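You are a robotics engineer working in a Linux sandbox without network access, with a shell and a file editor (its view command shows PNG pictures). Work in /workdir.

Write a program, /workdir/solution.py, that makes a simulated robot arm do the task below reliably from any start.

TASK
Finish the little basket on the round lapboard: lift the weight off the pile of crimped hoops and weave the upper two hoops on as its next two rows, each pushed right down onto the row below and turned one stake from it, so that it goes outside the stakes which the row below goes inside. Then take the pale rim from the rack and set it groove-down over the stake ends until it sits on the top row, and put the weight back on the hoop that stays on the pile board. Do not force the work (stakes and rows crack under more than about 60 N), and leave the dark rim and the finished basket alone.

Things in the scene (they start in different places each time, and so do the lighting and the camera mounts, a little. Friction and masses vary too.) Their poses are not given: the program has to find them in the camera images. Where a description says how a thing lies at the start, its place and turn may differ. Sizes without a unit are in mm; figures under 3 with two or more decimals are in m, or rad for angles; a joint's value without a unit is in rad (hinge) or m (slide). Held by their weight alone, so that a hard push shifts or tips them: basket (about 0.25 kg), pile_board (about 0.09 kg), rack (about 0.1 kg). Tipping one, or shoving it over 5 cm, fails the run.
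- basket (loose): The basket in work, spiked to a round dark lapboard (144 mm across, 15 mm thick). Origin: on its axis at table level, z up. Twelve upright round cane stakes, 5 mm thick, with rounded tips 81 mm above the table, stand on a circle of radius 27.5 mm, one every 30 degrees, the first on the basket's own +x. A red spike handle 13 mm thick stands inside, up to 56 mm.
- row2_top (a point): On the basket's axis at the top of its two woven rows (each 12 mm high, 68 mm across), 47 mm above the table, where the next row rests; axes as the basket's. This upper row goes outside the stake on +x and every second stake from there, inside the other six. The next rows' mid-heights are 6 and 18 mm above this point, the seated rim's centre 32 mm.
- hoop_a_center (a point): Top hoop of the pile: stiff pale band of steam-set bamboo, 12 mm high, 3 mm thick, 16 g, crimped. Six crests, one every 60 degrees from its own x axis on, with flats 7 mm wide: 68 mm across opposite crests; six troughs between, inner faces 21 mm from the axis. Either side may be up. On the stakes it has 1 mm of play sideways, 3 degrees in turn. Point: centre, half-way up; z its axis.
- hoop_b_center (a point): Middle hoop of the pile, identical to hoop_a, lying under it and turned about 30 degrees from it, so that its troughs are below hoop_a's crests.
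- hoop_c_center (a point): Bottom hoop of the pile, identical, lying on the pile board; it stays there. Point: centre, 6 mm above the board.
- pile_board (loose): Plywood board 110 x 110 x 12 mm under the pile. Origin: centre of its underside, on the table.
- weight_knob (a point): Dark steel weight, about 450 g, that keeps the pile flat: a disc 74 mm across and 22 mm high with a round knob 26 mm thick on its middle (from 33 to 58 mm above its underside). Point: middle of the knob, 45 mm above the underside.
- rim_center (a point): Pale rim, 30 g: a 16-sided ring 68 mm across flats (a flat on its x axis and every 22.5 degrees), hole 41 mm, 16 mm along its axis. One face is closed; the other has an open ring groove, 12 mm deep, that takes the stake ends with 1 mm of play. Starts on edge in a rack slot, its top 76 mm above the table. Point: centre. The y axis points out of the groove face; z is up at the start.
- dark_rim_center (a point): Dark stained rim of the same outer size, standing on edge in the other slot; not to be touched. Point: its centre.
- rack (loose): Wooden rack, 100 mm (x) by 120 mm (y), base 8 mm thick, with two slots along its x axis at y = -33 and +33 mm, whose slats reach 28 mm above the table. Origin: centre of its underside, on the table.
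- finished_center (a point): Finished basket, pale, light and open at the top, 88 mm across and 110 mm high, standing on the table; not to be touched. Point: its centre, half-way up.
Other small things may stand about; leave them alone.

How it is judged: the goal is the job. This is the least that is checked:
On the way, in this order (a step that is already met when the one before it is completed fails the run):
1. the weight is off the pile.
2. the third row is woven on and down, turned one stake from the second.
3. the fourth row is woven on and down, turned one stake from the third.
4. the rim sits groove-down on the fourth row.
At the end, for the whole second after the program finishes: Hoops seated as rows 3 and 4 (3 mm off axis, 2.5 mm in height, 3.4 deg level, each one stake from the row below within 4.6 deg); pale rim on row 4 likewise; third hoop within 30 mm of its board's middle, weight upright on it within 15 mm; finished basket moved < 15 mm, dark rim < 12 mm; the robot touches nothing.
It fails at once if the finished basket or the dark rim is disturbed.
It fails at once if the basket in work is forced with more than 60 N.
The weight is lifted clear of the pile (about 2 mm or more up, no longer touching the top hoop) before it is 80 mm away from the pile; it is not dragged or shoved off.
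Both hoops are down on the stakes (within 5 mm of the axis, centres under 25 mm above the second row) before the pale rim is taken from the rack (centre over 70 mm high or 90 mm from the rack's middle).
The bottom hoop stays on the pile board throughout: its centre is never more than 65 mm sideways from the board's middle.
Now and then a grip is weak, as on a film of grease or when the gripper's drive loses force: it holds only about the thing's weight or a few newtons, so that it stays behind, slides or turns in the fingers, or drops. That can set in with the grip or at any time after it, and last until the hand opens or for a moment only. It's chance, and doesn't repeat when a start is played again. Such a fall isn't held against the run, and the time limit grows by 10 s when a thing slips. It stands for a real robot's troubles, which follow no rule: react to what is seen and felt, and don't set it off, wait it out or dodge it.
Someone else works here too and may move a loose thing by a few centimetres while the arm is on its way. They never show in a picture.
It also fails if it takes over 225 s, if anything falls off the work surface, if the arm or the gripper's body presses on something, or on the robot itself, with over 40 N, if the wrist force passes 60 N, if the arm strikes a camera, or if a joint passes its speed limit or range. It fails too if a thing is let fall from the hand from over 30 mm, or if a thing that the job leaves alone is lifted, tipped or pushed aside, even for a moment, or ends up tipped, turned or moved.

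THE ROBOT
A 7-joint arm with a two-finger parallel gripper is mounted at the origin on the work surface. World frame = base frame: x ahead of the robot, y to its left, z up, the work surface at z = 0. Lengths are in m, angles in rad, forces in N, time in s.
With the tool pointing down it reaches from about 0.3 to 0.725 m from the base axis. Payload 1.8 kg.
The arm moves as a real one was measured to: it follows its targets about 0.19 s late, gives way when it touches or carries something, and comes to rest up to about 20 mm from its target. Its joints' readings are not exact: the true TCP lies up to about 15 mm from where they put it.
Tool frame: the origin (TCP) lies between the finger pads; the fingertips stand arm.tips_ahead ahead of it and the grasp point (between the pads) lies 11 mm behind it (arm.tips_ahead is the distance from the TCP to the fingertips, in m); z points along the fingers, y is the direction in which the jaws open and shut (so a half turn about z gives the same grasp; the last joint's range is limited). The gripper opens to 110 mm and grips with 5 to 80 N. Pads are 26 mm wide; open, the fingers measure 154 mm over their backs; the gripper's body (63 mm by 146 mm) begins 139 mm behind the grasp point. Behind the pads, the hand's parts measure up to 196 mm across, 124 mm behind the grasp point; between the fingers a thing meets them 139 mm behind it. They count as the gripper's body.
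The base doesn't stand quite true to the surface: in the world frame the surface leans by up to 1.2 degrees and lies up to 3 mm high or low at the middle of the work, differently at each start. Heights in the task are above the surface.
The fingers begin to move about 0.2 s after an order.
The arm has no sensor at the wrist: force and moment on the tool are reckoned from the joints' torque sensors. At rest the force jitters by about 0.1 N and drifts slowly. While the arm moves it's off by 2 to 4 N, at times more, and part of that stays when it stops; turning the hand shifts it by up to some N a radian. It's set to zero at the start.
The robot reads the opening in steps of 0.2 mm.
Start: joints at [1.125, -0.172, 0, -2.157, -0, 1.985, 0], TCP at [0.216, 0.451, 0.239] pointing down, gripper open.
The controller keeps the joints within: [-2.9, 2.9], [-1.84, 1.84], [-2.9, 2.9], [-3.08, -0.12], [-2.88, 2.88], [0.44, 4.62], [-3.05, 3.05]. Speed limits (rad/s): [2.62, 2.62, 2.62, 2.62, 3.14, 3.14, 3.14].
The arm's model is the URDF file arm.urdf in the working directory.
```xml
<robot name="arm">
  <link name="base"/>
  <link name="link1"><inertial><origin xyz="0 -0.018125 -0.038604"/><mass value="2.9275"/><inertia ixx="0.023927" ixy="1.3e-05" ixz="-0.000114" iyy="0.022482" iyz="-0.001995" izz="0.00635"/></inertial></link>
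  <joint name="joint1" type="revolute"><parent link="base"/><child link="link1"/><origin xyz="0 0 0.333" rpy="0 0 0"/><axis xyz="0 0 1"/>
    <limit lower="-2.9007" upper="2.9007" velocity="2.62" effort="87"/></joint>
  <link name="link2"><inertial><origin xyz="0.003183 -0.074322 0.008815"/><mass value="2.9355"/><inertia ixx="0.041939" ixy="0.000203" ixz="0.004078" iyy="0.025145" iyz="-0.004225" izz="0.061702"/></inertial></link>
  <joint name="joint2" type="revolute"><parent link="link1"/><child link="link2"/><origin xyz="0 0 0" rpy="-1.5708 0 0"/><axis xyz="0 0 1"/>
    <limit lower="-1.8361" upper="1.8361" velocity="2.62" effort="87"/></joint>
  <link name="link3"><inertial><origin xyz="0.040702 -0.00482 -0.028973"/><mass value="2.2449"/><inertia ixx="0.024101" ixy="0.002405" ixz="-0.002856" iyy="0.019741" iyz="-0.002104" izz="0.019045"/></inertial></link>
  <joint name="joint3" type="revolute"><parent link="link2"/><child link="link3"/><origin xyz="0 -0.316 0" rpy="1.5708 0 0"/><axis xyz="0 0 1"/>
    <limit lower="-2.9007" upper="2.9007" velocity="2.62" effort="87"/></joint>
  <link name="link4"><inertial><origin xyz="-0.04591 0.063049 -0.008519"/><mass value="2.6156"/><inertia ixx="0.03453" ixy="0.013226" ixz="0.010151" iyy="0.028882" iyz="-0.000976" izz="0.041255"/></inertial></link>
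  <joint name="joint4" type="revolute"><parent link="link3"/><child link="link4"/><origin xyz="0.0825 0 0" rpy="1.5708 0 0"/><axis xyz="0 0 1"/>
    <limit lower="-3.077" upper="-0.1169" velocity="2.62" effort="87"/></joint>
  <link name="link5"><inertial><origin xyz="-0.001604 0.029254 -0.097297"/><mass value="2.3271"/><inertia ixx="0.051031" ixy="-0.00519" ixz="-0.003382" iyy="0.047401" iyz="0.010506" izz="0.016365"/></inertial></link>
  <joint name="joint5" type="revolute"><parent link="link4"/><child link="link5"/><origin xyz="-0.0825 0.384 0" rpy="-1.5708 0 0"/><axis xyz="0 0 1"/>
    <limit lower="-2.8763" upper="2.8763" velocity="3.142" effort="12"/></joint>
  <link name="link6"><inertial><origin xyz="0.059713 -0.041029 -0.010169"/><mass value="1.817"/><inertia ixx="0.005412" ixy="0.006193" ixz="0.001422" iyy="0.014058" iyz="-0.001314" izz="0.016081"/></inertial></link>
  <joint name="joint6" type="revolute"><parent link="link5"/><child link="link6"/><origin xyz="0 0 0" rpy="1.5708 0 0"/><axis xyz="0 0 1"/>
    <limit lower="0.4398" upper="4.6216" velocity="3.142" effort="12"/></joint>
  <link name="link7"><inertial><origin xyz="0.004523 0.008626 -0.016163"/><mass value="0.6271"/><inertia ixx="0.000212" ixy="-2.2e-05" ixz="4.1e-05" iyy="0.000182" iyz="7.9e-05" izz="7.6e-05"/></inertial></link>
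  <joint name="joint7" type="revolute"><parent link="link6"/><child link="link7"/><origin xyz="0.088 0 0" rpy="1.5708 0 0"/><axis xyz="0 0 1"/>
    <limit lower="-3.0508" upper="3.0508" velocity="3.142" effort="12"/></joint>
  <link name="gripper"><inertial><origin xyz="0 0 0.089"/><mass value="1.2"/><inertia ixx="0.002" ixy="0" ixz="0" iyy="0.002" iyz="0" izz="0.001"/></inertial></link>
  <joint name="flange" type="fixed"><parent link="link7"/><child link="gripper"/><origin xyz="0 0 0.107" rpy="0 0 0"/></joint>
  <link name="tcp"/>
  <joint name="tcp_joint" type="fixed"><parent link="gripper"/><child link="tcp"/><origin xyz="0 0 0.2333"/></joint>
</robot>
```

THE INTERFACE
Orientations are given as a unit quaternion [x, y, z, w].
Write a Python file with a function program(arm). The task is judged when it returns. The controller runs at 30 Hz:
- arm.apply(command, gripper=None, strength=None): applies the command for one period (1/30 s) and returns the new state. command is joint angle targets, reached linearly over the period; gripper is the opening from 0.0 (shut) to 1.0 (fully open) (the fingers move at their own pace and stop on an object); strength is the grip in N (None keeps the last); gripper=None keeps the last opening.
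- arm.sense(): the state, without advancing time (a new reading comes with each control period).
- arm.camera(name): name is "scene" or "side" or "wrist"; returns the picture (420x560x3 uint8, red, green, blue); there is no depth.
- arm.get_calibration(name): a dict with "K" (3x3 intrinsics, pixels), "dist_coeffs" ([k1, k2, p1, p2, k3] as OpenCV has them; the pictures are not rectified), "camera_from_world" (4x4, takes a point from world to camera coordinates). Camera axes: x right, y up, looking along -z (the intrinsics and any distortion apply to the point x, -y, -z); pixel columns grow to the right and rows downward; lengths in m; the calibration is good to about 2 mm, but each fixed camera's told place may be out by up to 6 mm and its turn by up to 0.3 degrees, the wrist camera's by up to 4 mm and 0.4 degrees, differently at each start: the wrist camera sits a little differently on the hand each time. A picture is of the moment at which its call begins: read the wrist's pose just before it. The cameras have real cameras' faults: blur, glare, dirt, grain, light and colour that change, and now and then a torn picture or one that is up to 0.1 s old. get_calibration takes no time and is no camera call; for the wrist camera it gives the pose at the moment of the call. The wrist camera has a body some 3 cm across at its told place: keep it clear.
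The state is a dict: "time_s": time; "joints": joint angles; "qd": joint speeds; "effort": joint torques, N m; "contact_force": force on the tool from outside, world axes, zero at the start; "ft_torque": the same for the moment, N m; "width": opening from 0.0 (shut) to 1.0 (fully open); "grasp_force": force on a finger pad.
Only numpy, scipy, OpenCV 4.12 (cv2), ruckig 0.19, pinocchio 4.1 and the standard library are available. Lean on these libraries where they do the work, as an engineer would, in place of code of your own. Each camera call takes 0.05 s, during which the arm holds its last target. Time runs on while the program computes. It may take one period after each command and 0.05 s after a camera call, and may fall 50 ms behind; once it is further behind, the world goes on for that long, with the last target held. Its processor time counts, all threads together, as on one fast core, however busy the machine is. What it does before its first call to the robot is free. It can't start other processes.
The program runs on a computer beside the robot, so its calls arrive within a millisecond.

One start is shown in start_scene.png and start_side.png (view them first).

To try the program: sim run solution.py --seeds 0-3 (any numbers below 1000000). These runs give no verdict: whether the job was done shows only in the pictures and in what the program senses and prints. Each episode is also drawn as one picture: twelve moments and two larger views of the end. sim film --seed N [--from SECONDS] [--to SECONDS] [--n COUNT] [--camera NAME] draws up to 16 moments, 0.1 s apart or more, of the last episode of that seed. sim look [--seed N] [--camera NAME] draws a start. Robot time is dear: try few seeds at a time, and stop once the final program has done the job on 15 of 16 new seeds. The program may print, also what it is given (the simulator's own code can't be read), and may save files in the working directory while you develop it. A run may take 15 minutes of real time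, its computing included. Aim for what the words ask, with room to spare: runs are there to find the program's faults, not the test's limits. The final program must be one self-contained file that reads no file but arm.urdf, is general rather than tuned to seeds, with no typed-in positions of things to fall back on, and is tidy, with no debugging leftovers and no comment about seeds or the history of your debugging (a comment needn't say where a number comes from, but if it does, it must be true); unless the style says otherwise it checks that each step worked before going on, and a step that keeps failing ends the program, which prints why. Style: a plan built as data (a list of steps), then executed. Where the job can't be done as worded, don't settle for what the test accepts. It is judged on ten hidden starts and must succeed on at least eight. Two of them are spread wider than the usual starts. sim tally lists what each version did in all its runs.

```bash
cd /workdir; ls -la; sim --help; nproc; python3 -V; python3 -c "import matplotlib" ; which python python3
```

View /workdir/start_scene.png

View /workdir/start_side.png

```text
total 616
drwxr-xr-x  3 agent agent   4096 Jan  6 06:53 .
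drwxr-xr-x 23 root  root    4096 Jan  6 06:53 ..
-rw-r--r--  1 agent agent   3548 Jan  1  1970 arm.urdf
drwxr-xr-x  2 agent agent   4096 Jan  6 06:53 pics
-rw-r--r--  1 agent agent 287274 Jan  1  1970 start_scene.png
-rw-r--r--  1 agent agent 321704 Jan  1  1970 start_side.png
usage: sim [-h] {run,look,film,tally} ...

positional arguments:
  {run,look,film,tally}

options:
  -h, --help            show this help message and exit
4
Python 3.13.15
/bin/python
/bin/python3
Traceback (most recent call last):
  File "<string>", line 1, in <module>
    import matplotlib
ModuleNotFoundError: No module named 'matplotlib'
```

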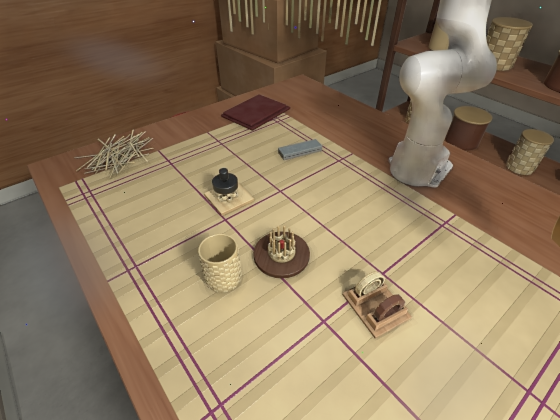

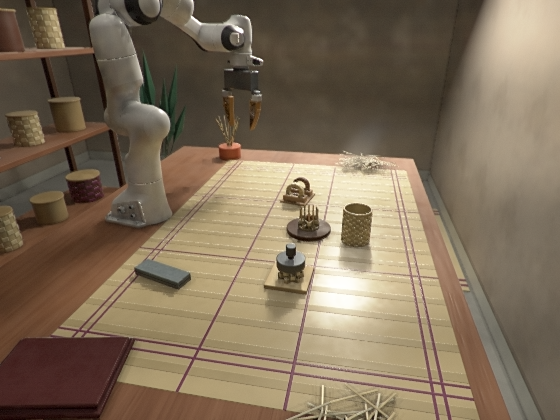

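```bash
cd /workdir; for c in run look film tally; do sim $c --help; done; ls pics; cat arm.urdf | tail -12; pip list 2>/dev/null
```

```bash
cd /workdir; for s in 1 2 3 4 5 6; do sim look --seed $s; done; sim look --seed 1 --camera wrist; ls pics
```

```text
usage: sim run [-h] [--seeds SEEDS] [--film] program

positional arguments:
  program

options:
  -h, --help     show this help message and exit
  --seeds SEEDS
  --film
usage: sim look [-h] [--seed SEED] [--camera CAMERA]

options:
  -h, --help       show this help message and exit
  --seed SEED
  --camera CAMERA
usage: sim film [-h] [--seed SEED] [--from START] [--to STOP] [--n N]
                [--camera CAMERA]

options:
  -h, --help       show this help message and exit
  --seed SEED
  --from START
  --to STOP
  --n N
  --camera CAMERA
usage: sim tally [-h] [program]

positional arguments:
  program

options:
  -h, --help  show this help message and exit
    <limit lower="-2.8763" upper="2.8763" velocity="3.142" effort="12"/></joint>
  <link name="link6"><inertial><origin xyz="0.059713 -0.041029 -0.010169"/><mass value="1.817"/><inertia ixx="0.005412" ixy="0.006193" ixz="0.001422" iyy="0.014058" iyz="-0.001314" izz="0.016081"/></inertial></link>
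  <joint name="joint6" type="revolute"><parent link="link5"/><child link="link6"/><origin xyz="0 0 0" rpy="1.5708 0 0"/><axis xyz="0 0 1"/>
    <limit lower="0.4398" upper="4.6216" velocity="3.142" effort="12"/></joint>
  <link name="link7"><inertial><origin xyz="0.004523 0.008626 -0.016163"/><mass value="0.6271"/><inertia ixx="0.000212" ixy="-2.2e-05" ixz="4.1e-05" iyy="0.000182" iyz="7.9e-05" izz="7.6e-05"/></inertial></link>
  <joint name="joint7" type="revolute"><parent link="link6"/><child link="link7"/><origin xyz="0.088 0 0" rpy="1.5708 0 0"/><axis xyz="0 0 1"/>
    <limit lower="-3.0508" upper="3.0508" velocity="3.142" effort="12"/></joint>
  <link name="gripper"><inertial><origin xyz="0 0 0.089"/><mass value="1.2"/><inertia ixx="0.002" ixy="0" ixz="0" iyy="0.002" iyz="0" izz="0.001"/></inertial></link>
  <joint name="flange" type="fixed"><parent link="link7"/><child link="gripper"/><origin xyz="0 0 0.107" rpy="0 0 0"/></joint>
  <link name="tcp"/>
  <joint name="tcp_joint" type="fixed"><parent link="gripper"/><child link="tcp"/><origin xyz="0 0 0.2333"/></joint>
</robot>
```

```text
picture: /workdir/pics/look_1.png
picture: /workdir/pics/look_2.png
picture: /workdir/pics/look_3.png
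picture: /workdir/pics/look_4.png
picture: /workdir/pics/look_5.png
picture: /workdir/pics/look_6.png
picture: /workdir/pics/look_7.png
look_1.png
look_2.png
look_3.png
look_4.png
look_5.png
look_6.png
look_7.png
```

```bash
cd /workdir; python -c "
import cv2,numpy as np
ims=[cv2.imread(f'pics/look_{i}.png') for i in range(1,8)]
print([i.shape for i in ims])
cv2.imwrite('m.png',np.vstack([np.hstack(ims[0:3]),np.hstack(ims[3:6])]))"
```

View /workdir/m.png

View /workdir/pics/look_7.png

```text
[(420, 560, 3), (420, 560, 3), (420, 560, 3), (420, 560, 3), (420, 560, 3), (420, 560, 3), (420, 560, 3)]
```

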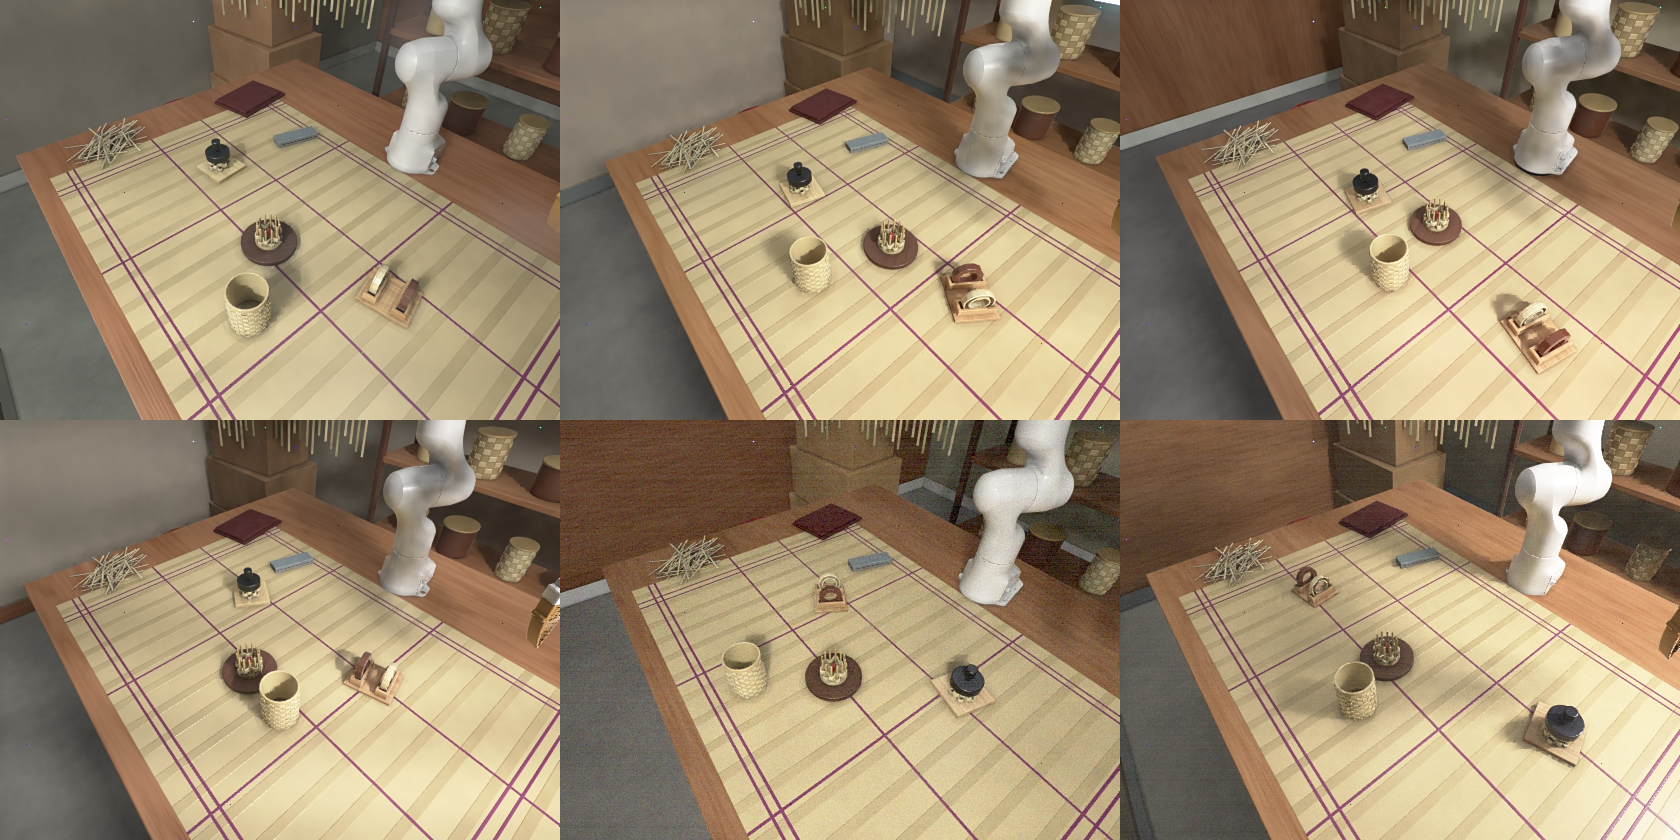

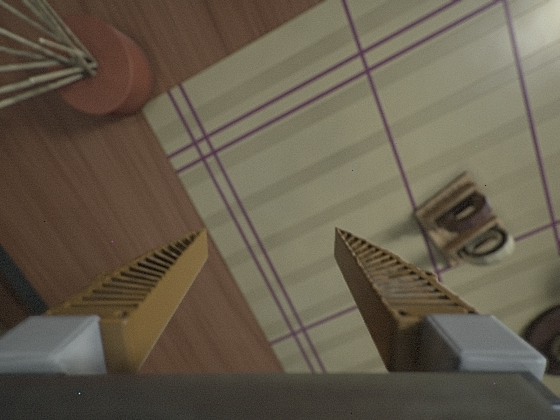

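```bash
mkdir -p /workdir/dev/data; cd /workdir; cat > dev/p0.py <<'E'
import numpy as np, pickle, time, os
def program(arm):
    d={'s':arm.sense(),'tips':arm.tips_ahead}
    for c in ('scene','side','wrist'):
        d[c]=(arm.get_calibration(c),[arm.camera(c) for _ in range(2)])
    n=len([f for f in os.listdir('dev/data') if f.startswith('start')])
    name='dev/data/start_%d.pkl'%(int(d['scene'][1][0].sum())%100000)
    pickle.dump(d,open(name,'wb'))
    print(name,arm.tips_ahead,[a for a in dir(arm) if a[0]!='_'])
E
time sim run dev/p0.py --seeds 0-15; ls dev/data
```

```text
seed 0: ran (1.6 s)
  peaks (forces smoothed over 0.04 s; joint_speed as a share of its limit): {'wrist_N': 0.04, 'joint_speed': 0.0}
  printed:
    dev/data/start_50331.pkl 0.008 ['MotionError', 'apply', 'camera', 'get_calibration', 'sense', 'tips_ahead']
seed 1: ran (1.6 s)
  peaks (forces smoothed over 0.04 s; joint_speed as a share of its limit): {'wrist_N': 0.03, 'joint_speed': 0.0}
  printed:
    dev/data/start_35228.pkl 0.008 ['MotionError', 'apply', 'camera', 'get_calibration', 'sense', 'tips_ahead']
seed 2: ran (1.6 s)
  peaks (forces smoothed over 0.04 s; joint_speed as a share of its limit): {'wrist_N': 0.04, 'joint_speed': 0.0}
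  printed:
    dev/data/start_87870.pkl 0.008 ['MotionError', 'apply', 'camera', 'get_calibration', 'sense', 'tips_ahead']
seed 3: ran (1.6 s)
  peaks (forces smoothed over 0.04 s; joint_speed as a share of its limit): {'wrist_N': 0.05, 'joint_speed': 0.0}
  printed:
    dev/data/start_32511.pkl 0.008 ['MotionError', 'apply', 'camera', 'get_calibration', 'sense', 'tips_ahead']
seed 4: ran (1.6 s)
  peaks (forces smoothed over 0.04 s; joint_speed as a share of its limit): {'wrist_N': 0.03, 'joint_speed': 0.0}
  printed:
    dev/data/start_23775.pkl 0.008 ['MotionError', 'apply', 'camera', 'get_calibration', 'sense', 'tips_ahead']
seed 5: ran (1.6 s)
  peaks (forces smoothed over 0.04 s; joint_speed as a share of its limit): {'wrist_N': 0.04, 'joint_speed': 0.0}
  printed:
    dev/data/start_75588.pkl 0.008 ['MotionError', 'apply', 'camera', 'get_calibration', 'sense', 'tips_ahead']
seed 6: ran (1.6 s)
  peaks (forces smoothed over 0.04 s; joint_speed as a share of its limit): {'wrist_N': 0.04, 'joint_speed': 0.0}
  printed:
    dev/data/start_8864.pkl 0.008 ['MotionError', 'apply', 'camera', 'get_calibration', 'sense', 'tips_ahead']
seed 7: ran (1.6 s)
  peaks (forces smoothed over 0.04 s; joint_speed as a share of its limit): {'wrist_N': 0.04, 'joint_speed': 0.0}
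  printed:
    dev/data/start_72501.pkl 0.008 ['MotionError', 'apply', 'camera', 'get_calibration', 'sense', 'tips_ahead']
seed 8: ran (1.6 s)
  peaks (forces smoothed over 0.04 s; joint_speed as a share of its limit): {'wrist_N': 0.04, 'joint_speed': 0.0}
  printed:
    dev/data/start_72647.pkl 0.008 ['MotionError', 'apply', 'camera', 'get_calibration', 'sense', 'tips_ahead']
seed 9: ran (1.6 s)
  peaks (forces smoothed over 0.04 s; joint_speed as a share of its limit): {'wrist_N': 0.04, 'joint_speed': 0.0}
  printed:
    dev/data/start_44319.pkl 0.008 ['MotionError', 'apply', 'camera', 'get_calibration', 'sense', 'tips_ahead']
seed 10: ran (1.6 s)
  peaks (forces smoothed over 0.04 s; joint_speed as a share of its limit): {'wrist_N': 0.04, 'joint_speed': 0.0}
  printed:
    dev/data/start_14119.pkl 0.008 ['MotionError', 'apply', 'camera', 'get_calibration', 'sense', 'tips_ahead']
seed 11: ran (1.6 s)
  peaks (forces smoothed over 0.04 s; joint_speed as a share of its limit): {'wrist_N': 0.05, 'joint_speed': 0.0}
  printed:
    dev/data/start_29704.pkl 0.008 ['MotionError', 'apply', 'camera', 'get_calibration', 'sense', 'tips_ahead']
seed 12: ran (1.6 s)
  peaks (forces smoothed over 0.04 s; joint_speed as a share of its limit): {'wrist_N': 0.04, 'joint_speed': 0.0}
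  printed:
    dev/data/start_66759.pkl 0.008 ['MotionError', 'apply', 'camera', 'get_calibration', 'sense', 'tips_ahead']
seed 13: ran (1.6 s)
  peaks (forces smoothed over 0.04 s; joint_speed as a share of its limit): {'wrist_N': 0.04, 'joint_speed': 0.0}
  printed:
    dev/data/start_6937.pkl 0.008 ['MotionError', 'apply', 'camera', 'get_calibration', 'sense', 'tips_ahead']
seed 14: ran (1.6 s)
  peaks (forces smoothed over 0.04 s; joint_speed as a share of its limit): {'wrist_N': 0.06, 'joint_speed': 0.0}
  printed:
    dev/data/start_44258.pkl 0.008 ['MotionError', 'apply', 'camera', 'get_calibration', 'sense', 'tips_ahead']
seed 15: ran (1.6 s)
  peaks (forces smoothed over 0.04 s; joint_speed as a share of its limit): {'wrist_N': 0.05, 'joint_speed': 0.0}
  printed:
    dev/data/start_65300.pkl 0.008 ['MotionError', 'apply', 'camera', 'get_calibration', 'sense', 'tips_ahead']
16 run
start_14119.pkl
start_23775.pkl
start_29704.pkl
start_32511.pkl
start_35228.pkl
start_44258.pkl
start_44319.pkl
start_50331.pkl
start_65300.pkl
start_66759.pkl
start_6937.pkl
start_72501.pkl
start_72647.pkl
start_75588.pkl
start_87870.pkl
start_8864.pkl

real	0m22.652s
user	0m0.021s
sys	0m0.008s
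```

```bash
cd /workdir; i=0; for n in 50331 35228 87870 32511 23775 75588 8864 72501 72647 44319 14119 29704 66759 6937 44258 65300; do mv dev/data/start_$n.pkl dev/data/s$i.pkl; i=$((i+1)); done
cat > dev/a0.py <<'E'
import pickle,numpy as np,cv2,pinocchio as pin
np.set_printoptions(precision=4,suppress=True,linewidth=150)
m=pin.buildModelFromUrdf('arm.urdf');D=m.createData()
tiles=[]
for s in range(16):
    d=pickle.load(open(f'dev/data/s{s}.pkl','rb'))
    pin.framesForwardKinematics(m,D,np.array(d['s']['joints']));T=D.oMf[m.getFrameId('tcp')].homogeneous
    if s<3:
        print(d['s'])
        for c in ('scene','side','wrist'):
            cal=d[c][0];print(c,np.array(cal['K']).ravel(),cal['dist_coeffs']);W=np.linalg.inv(cal['camera_from_world'])
            print(W if c!='wrist' else np.linalg.inv(T)@W)
    cal=d['scene'][0];W=np.diag([1,-1,-1,1])@np.array(cal['camera_from_world'])
    xs,ys=np.meshgrid(np.arange(.15,.9,.002),np.arange(.5,-.5,-.002))
    P=np.stack([xs,ys,0*xs+.015],-1).reshape(-1,3)
    uv=cv2.projectPoints(P,cv2.Rodrigues(W[:3,:3])[0],W[:3,3],np.array(cal['K']),np.array(cal['dist_coeffs']))[0].reshape(*xs.shape,2).astype('f')
    t=cv2.remap(d['scene'][1][0],uv,None,cv2.INTER_LINEAR)[...,::-1].copy()
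    for x in np.arange(.2,.9,.1): cv2.line(t,(int((x-.15)/.002),0),(int((x-.15)/.002),499),(255,255,255),1)
    for y in np.arange(-.4,.5,.1): cv2.line(t,(0,int((.5-y)/.002)),(374,int((.5-y)/.002)),(255,255,255),1)
    tiles.append(t[40:460,25:340])
cv2.imwrite('m.png',np.vstack([np.hstack((tiles+[0*tiles[0]]*2)[i:i+6]) for i in (0,6,12)]))
E
python dev/a0.py
```

View /workdir/m.png

```text
{'time_s': 0.0, 'joints': array([ 1.125 , -0.1674,  0.    , -2.1573, -0.    ,  1.9853,  0.    ]), 'qd': array([-0.0017, -0.0004, -0.001 ,  0.0008,  0.0011,  0.0024,  0.0001]), 'effort': array([ -0.1495, -28.2442,  -0.3282,  25.4512,   0.7426,   2.6943,   0.0376]), 'contact_force': array([0., 0., 0.]), 'ft_torque': array([-0.0016, -0.0011, -0.0025]), 'grasp_force': 0.0, 'width': 1.0001266968325793}
scene [338.8   0.  283.    0.  338.8 208.8   0.    0.    1. ] [0. 0. 0. 0. 0.]
[[-0.7887 -0.4387  0.4307  0.8921]
 [ 0.6146 -0.5802  0.5344  0.4314]
 [ 0.0154  0.6862  0.7272  0.7249]
 [ 0.      0.      0.      1.    ]]
side [377.475    0.     287.9408   0.     377.0667 210.025    0.       0.       1.    ] [-0.0546  0.0641  0.0003 -0.     -0.0207]
[[ 0.9862 -0.0771  0.1465  0.6916]
 [ 0.1652  0.4019 -0.9007 -1.0844]
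 [ 0.0105  0.9124  0.4091  0.5519]
 [ 0.      0.      0.      1.    ]]
wrist [268.6833   0.     279.5      0.     283.0333 209.5      0.       0.       1.    ] [0.0112 0.0008 0.     0.     0.    ]
[[ 0.001   0.97    0.2432  0.0801]
 [ 1.     -0.001   0.      0.005 ]
 [ 0.0003  0.2432 -0.97   -0.213 ]
 [ 0.      0.      0.      1.    ]]
{'time_s': 0.0, 'joints': array([ 1.125 , -0.1673, -0.    , -2.1573,  0.    ,  1.9853, -0.    ]), 'qd': array([-0.0012, -0.0005,  0.002 ,  0.001 ,  0.0009,  0.0016,  0.0009]), 'effort': array([ -0.4162, -27.7151,  -0.6347,  25.5848,   0.7417,   2.7551,   0.0365]), 'contact_force': array([0., 0., 0.]), 'ft_torque': array([ 0.0024, -0.0055,  0.0016]), 'grasp_force': 0.0, 'width': 1.0001266968325793}
scene [338.8   0.  283.    0.  338.8 208.8   0.    0.    1. ] [0. 0. 0. 0. 0.]
[[-0.7661 -0.4452  0.4636  0.9063]
 [ 0.6425 -0.55    0.5336  0.4165]
 [ 0.0174  0.7066  0.7074  0.6731]
 [ 0.      0.      0.      1.    ]]
side [377.475    0.     287.9408   0.     377.0667 210.025    0.       0.       1.    ] [-0.0546  0.0641  0.0003 -0.     -0.0207]
[[ 0.9877 -0.0276  0.1541  0.7001]
 [ 0.1507  0.4327 -0.8888 -1.0629]
 [-0.0422  0.9011  0.4316  0.5743]
 [ 0.      0.      0.      1.    ]]
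wrist [268.6833   0.     279.5      0.     283.0333 209.5      0.       0.       1.    ] [0.0112 0.0008 0.     0.     0.    ]
[[ 0.001   0.97    0.2432  0.0801]
 [ 1.     -0.001   0.      0.005 ]
 [ 0.0003  0.2432 -0.97   -0.213 ]
 [ 0.      0.      0.      1.    ]]
{'time_s': 0.0, 'joints': array([ 1.125 , -0.1674,  0.    , -2.1573, -0.    ,  1.9853,  0.    ]), 'qd': array([ 0.001 ,  0.0004,  0.0006, -0.0014,  0.0007,  0.0006, -0.0001]), 'effort': array([ -0.0834, -28.3612,  -0.261 ,  25.4216,   0.7478,   2.6817,   0.0271]), 'contact_force': array([0., 0., 0.]), 'ft_torque': array([ 0.0006,  0.0032, -0.0017]), 'grasp_force': 0.0, 'width': 1.0001266968325793}
scene [338.8   0.  283.    0.  338.8 208.8   0.    0.    1. ] [0. 0. 0. 0. 0.]
[[-0.7816 -0.4521  0.4297  0.9081]
 [ 0.6236 -0.5539  0.5517  0.4372]
 [-0.0114  0.6992  0.7148  0.7094]
 [ 0.      0.      0.      1.    ]]
side [377.475    0.     287.9408   0.     377.0667 210.025    0.       0.       1.    ] [-0.0546  0.0641  0.0003 -0.     -0.0207]
[[ 0.9876 -0.0846  0.1321  0.6856]
 [ 0.1559  0.4369 -0.8859 -1.0686]
 [ 0.0173  0.8955  0.4447  0.5844]
 [ 0.      0.      0.      1.    ]]
wrist [268.6833   0.     279.5      0.     283.0333 209.5      0.       0.       1.    ] [0.0112 0.0008 0.     0.     0.    ]
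[[ 0.0009  0.97    0.2432  0.0801]
 [ 1.     -0.001   0.      0.005 ]
 [ 0.0003  0.2432 -0.97   -0.213 ]
 [ 0.      0.      0.      1.    ]]
```

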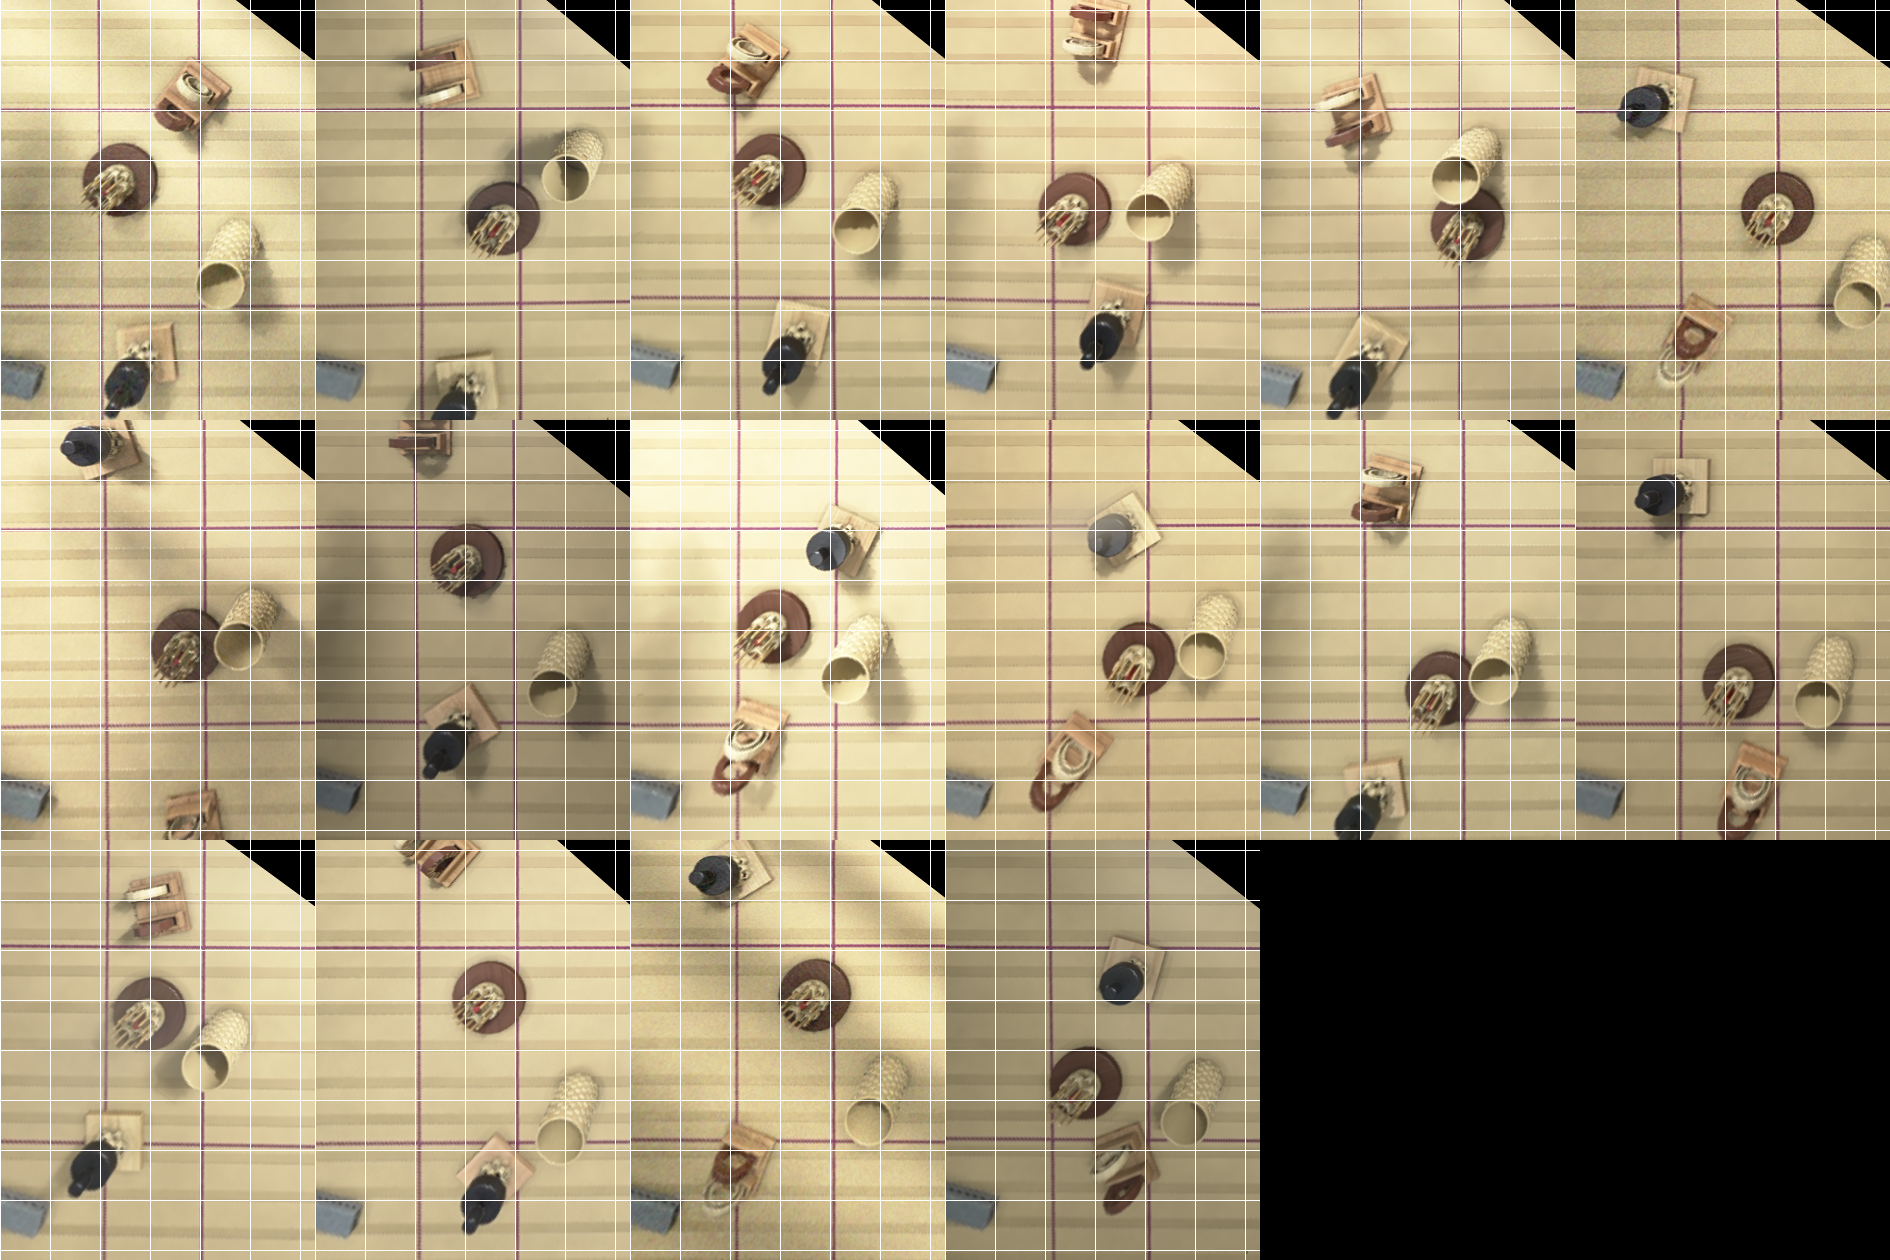

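```bash
cd /workdir; cat > dev/lib0.py <<'E'
import numpy as np, pinocchio as pin, pickle
from scipy.spatial.transform import Rotation as Rot
M=pin.buildModelFromUrdf('arm.urdf');D=M.createData();F=M.getFrameId('tcp')
def fk(q):
    pin.framesForwardKinematics(M,D,np.asarray(q,float));return D.oMf[F].homogeneous.copy()
def jac(q): return pin.computeFrameJacobian(M,D,np.asarray(q,float),F,pin.LOCAL_WORLD_ALIGNED).copy()
def err(T,G): return np.r_[G[:3,3]-T[:3,3],pin.log3(G[:3,:3]@T[:3,:3].T)]
def ik(G,q):
    q=q.copy()
    for i in range(100):
        e=err(fk(q),G);J=jac(q);Ji=J.T@np.linalg.inv(J@J.T+1e-5*np.eye(6))
        n=np.zeros(7);n[2]=-q[2]*.3
        dq=Ji@e+(np.eye(7)-Ji@J)@n
        q+=dq*min(1,.3/np.abs(dq).max())
        if np.abs(dq).max()<1e-6:break
    return q
def down(p,yaw=0):
    T=np.eye(4);T[:3,:3]=Rot.from_euler('z',yaw).as_matrix()@np.diag([1.,-1,-1]);T[:3,3]=p;return T
class R:
    def __init__(s,arm):
        s.a=arm;s.s=arm.sense();s.q=s.s['joints'].copy();s.log=[];s.pics=[];s.b=np.zeros(7);s.g=1.;s.f=20
    def step(s,q):
        s.q=q.copy();s.s=s.a.apply(q+s.b,s.g,s.f);s.log.append((q.copy(),s.b.copy(),s.s))
    def go(s,G,t):
        q0=s.q.copy();q1=ik(G,q0);n=int(t*30)
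        for i in range(1,n+1):
            u=i/n;s.step(q0+(q1-q0)*(10*u**3-15*u**4+6*u**5))
    def wait(s,t,ki=0):
        for i in range(int(t*30)):
            s.b+=ki/30*(s.q-s.s['joints']);s.step(s.q)
    def pic(s,tag,cams=('wrist',)):
        for c in cams:
            st=s.a.sense();cal=s.a.get_calibration(c);s.pics.append((tag,c,st,cal,s.a.camera(c)))
    def rep(s,tag):
        print(tag,round(s.s['time_s'],1),(err(fk(s.q),fk(s.s['joints']))*1e3).round(1),(s.b*1e3).round(1),s.s['contact_force'].round(1))
E
cat > dev/p1.py <<'E'
import sys;sys.path.insert(0,'dev')
from lib0 import *
def program(arm):
    r=R(arm)
    def v(tag,p,yaw,t):
        r.go(down(p,yaw),t);r.wait(.7);r.rep(tag);r.wait(1.2,2.);r.rep('  int');r.pic(tag,('wrist','scene','side'))
    v('rack',[.56,.226,.16],0,2.5)
    v('rack2',[.586,.226,.11],-.6,1.2)
    v('b_hi',[.44,.06,.16],0,1.5)
    v('b_lo',[.44,.06,.10],0,1)
    v('b_lo90',[.44,.06,.10],1.2,1.5)
    v('b_lo-90',[.44,.06,.10],-1.2,2)
    v('b_hi',[.44,.06,.16],0,1.5)
    v('pile',[.494,-.28,.15],0,1.5)
    for d in ([.002,0,0],[.002,.002,0],[.002,.002,.002],[0,0,0]):
        r.go(down(np.array([.494,-.28,.15])+d),.3);r.wait(.6);r.rep('small')
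    r.g=0.6;r.wait(1);r.pic('g6');r.g=0.24;r.wait(1);r.pic('g24');r.g=0;r.wait(1);r.pic('g0',('wrist','scene','side'))
    pickle.dump((r.log,r.pics),open('dev/data/p1.pkl','wb'))
E
sim run dev/p1.py --seeds 0
```

```text
seed 0: ran (37.25 s)
  peaks (forces smoothed over 0.04 s; joint_speed as a share of its limit): {'wrist_N': 1.91, 'joint_speed': 0.66}
  printed:
    rack 3.2 [-7.7 -4.7 -4.3 -8.1 10.4 20. ] [0. 0. 0. 0. 0. 0. 0.] [ 1.8 -1.8 -2.1]
      int 4.4 [ 0.3 -0.1 -0.2 -0.2  0.1 -0.2] [-28.1  12.   29.7  24.8  -0.   -0.1  21.4] [ 1.  -1.9 -2. ]
    rack2 6.5 [ 1.1  0.1 -0.9  0.2  0.  -1.1] [-28.1  12.   29.7  24.8  -0.   -0.1  21.4] [ 2.2 -4.4 -1.5]
      int 7.7 [ 1.   0.3 -0.9  0.3  0.1 -0.9] [-25.5   2.1  27.9  15.6  -0.   -0.9  19.8] [ 2.3 -4.5 -1.4]
    b_hi 10.0 [  7.6   4.    0.8  -1.5   5.8 -38.9] [-25.5   2.1  27.9  15.6  -0.   -0.9  19.8] [ 2.9 -3.2 -0.3]
      int 11.2 [-0.7  0.2  0.2 -0.6 -0.5  0.5] [-28.2 -34.2  21.9 -23.9  -0.1  14.9 -27.5] [ 2.8 -2.4 -0.3]
    b_lo 13.1 [-3.8 -0.3  3.7  0.7 -8.5  1.1] [-28.2 -34.2  21.9 -23.9  -0.1  14.9 -27.5] [ 2.  -1.4 -0.1]
      int 14.2 [-1.   0.1 -0.8  0.1 -3.7  1. ] [-24.2  10.6  15.9  16.8  -0.1   4.6 -26.8] [ 1.4 -1.2  0. ]
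    b_lo90 16.6 [ 0.6 -0.3 -1.1  0.1 -3.4 -1.3] [-24.2  10.6  15.9  16.8  -0.1   4.6 -26.8] [-1.1  1.6 -0.8]
      int 17.8 [ 1.5 -0.2 -0.5  0.3 -4.9 -0.2] [-16.7   7.8   9.9  22.3  -0.1 -13.4 -26.8] [-1.4  1.4 -1.2]
    b_lo-90 20.6 [ 2.  -0.6 -0.1  0.4 -5.7 42.3] [-16.7   7.8   9.9  22.3  -0.1 -13.4 -26.8] [ 1.  -5.1  0.2]
      int 21.9 [ 1.4 -0.7 -0.3  0.3 -3.8 -1. ] [ -9.2   5.1   6.8  23.9  -0.1 -31.2  19.6] [ 1.  -4.8  0.3]
    b_hi 24.2 [  3.8  -0.4  -4.6  -1.    4.4 -44.3] [ -9.2   5.1   6.8  23.9  -0.1 -31.2  19.6] [ 2.2 -2.9 -1.4]
      int 25.4 [ 2.2 -0.2  1.7 -0.5  0.9 -0.2] [ -1.7 -27.1   3.7   0.   -0.2 -32.2 -21.9] [ 1.4 -2.4 -1.4]
    pile 27.8 [-5.5  4.2  5.9 -5.  -6.9  3. ] [ -1.7 -27.1   3.7   0.   -0.2 -32.2 -21.9] [ 3.  -2.  -1.5]
      int 28.9 [ 0.4 -0.3 -0.1  0.   0.4  1. ] [-30.   11.3  27.2  34.7  -0.2 -38.1 -19.5] [ 3.5 -1.3 -1. ]
    small 30.0 [ 0.1 -0.3  0.1  0.2  0.2  2.3] [-30.   11.3  27.2  34.7  -0.2 -38.1 -19.5] [ 3.  -1.4 -1.4]
    small 30.9 [ 0.6 -1.2  0.1  0.6  0.4  4.4] [-30.   11.3  27.2  34.7  -0.2 -38.1 -19.5] [ 3.5 -1.8 -1.3]
    small 31.8 [ 0.8 -1.3 -1.   1.   1.   4.4] [-30.   11.3  27.2  34.7  -0.2 -38.1 -19.5] [ 3.7 -2.  -1.4]
    small 32.7 [ 1.9 -0.8  1.   1.   1.   1.3] [-30.   11.3  27.2  34.7  -0.2 -38.1 -19.5] [ 3.7 -1.6 -1.2]
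seed 0 drawn, picture: /workdir/pics/film_17_0.png
1 run
```

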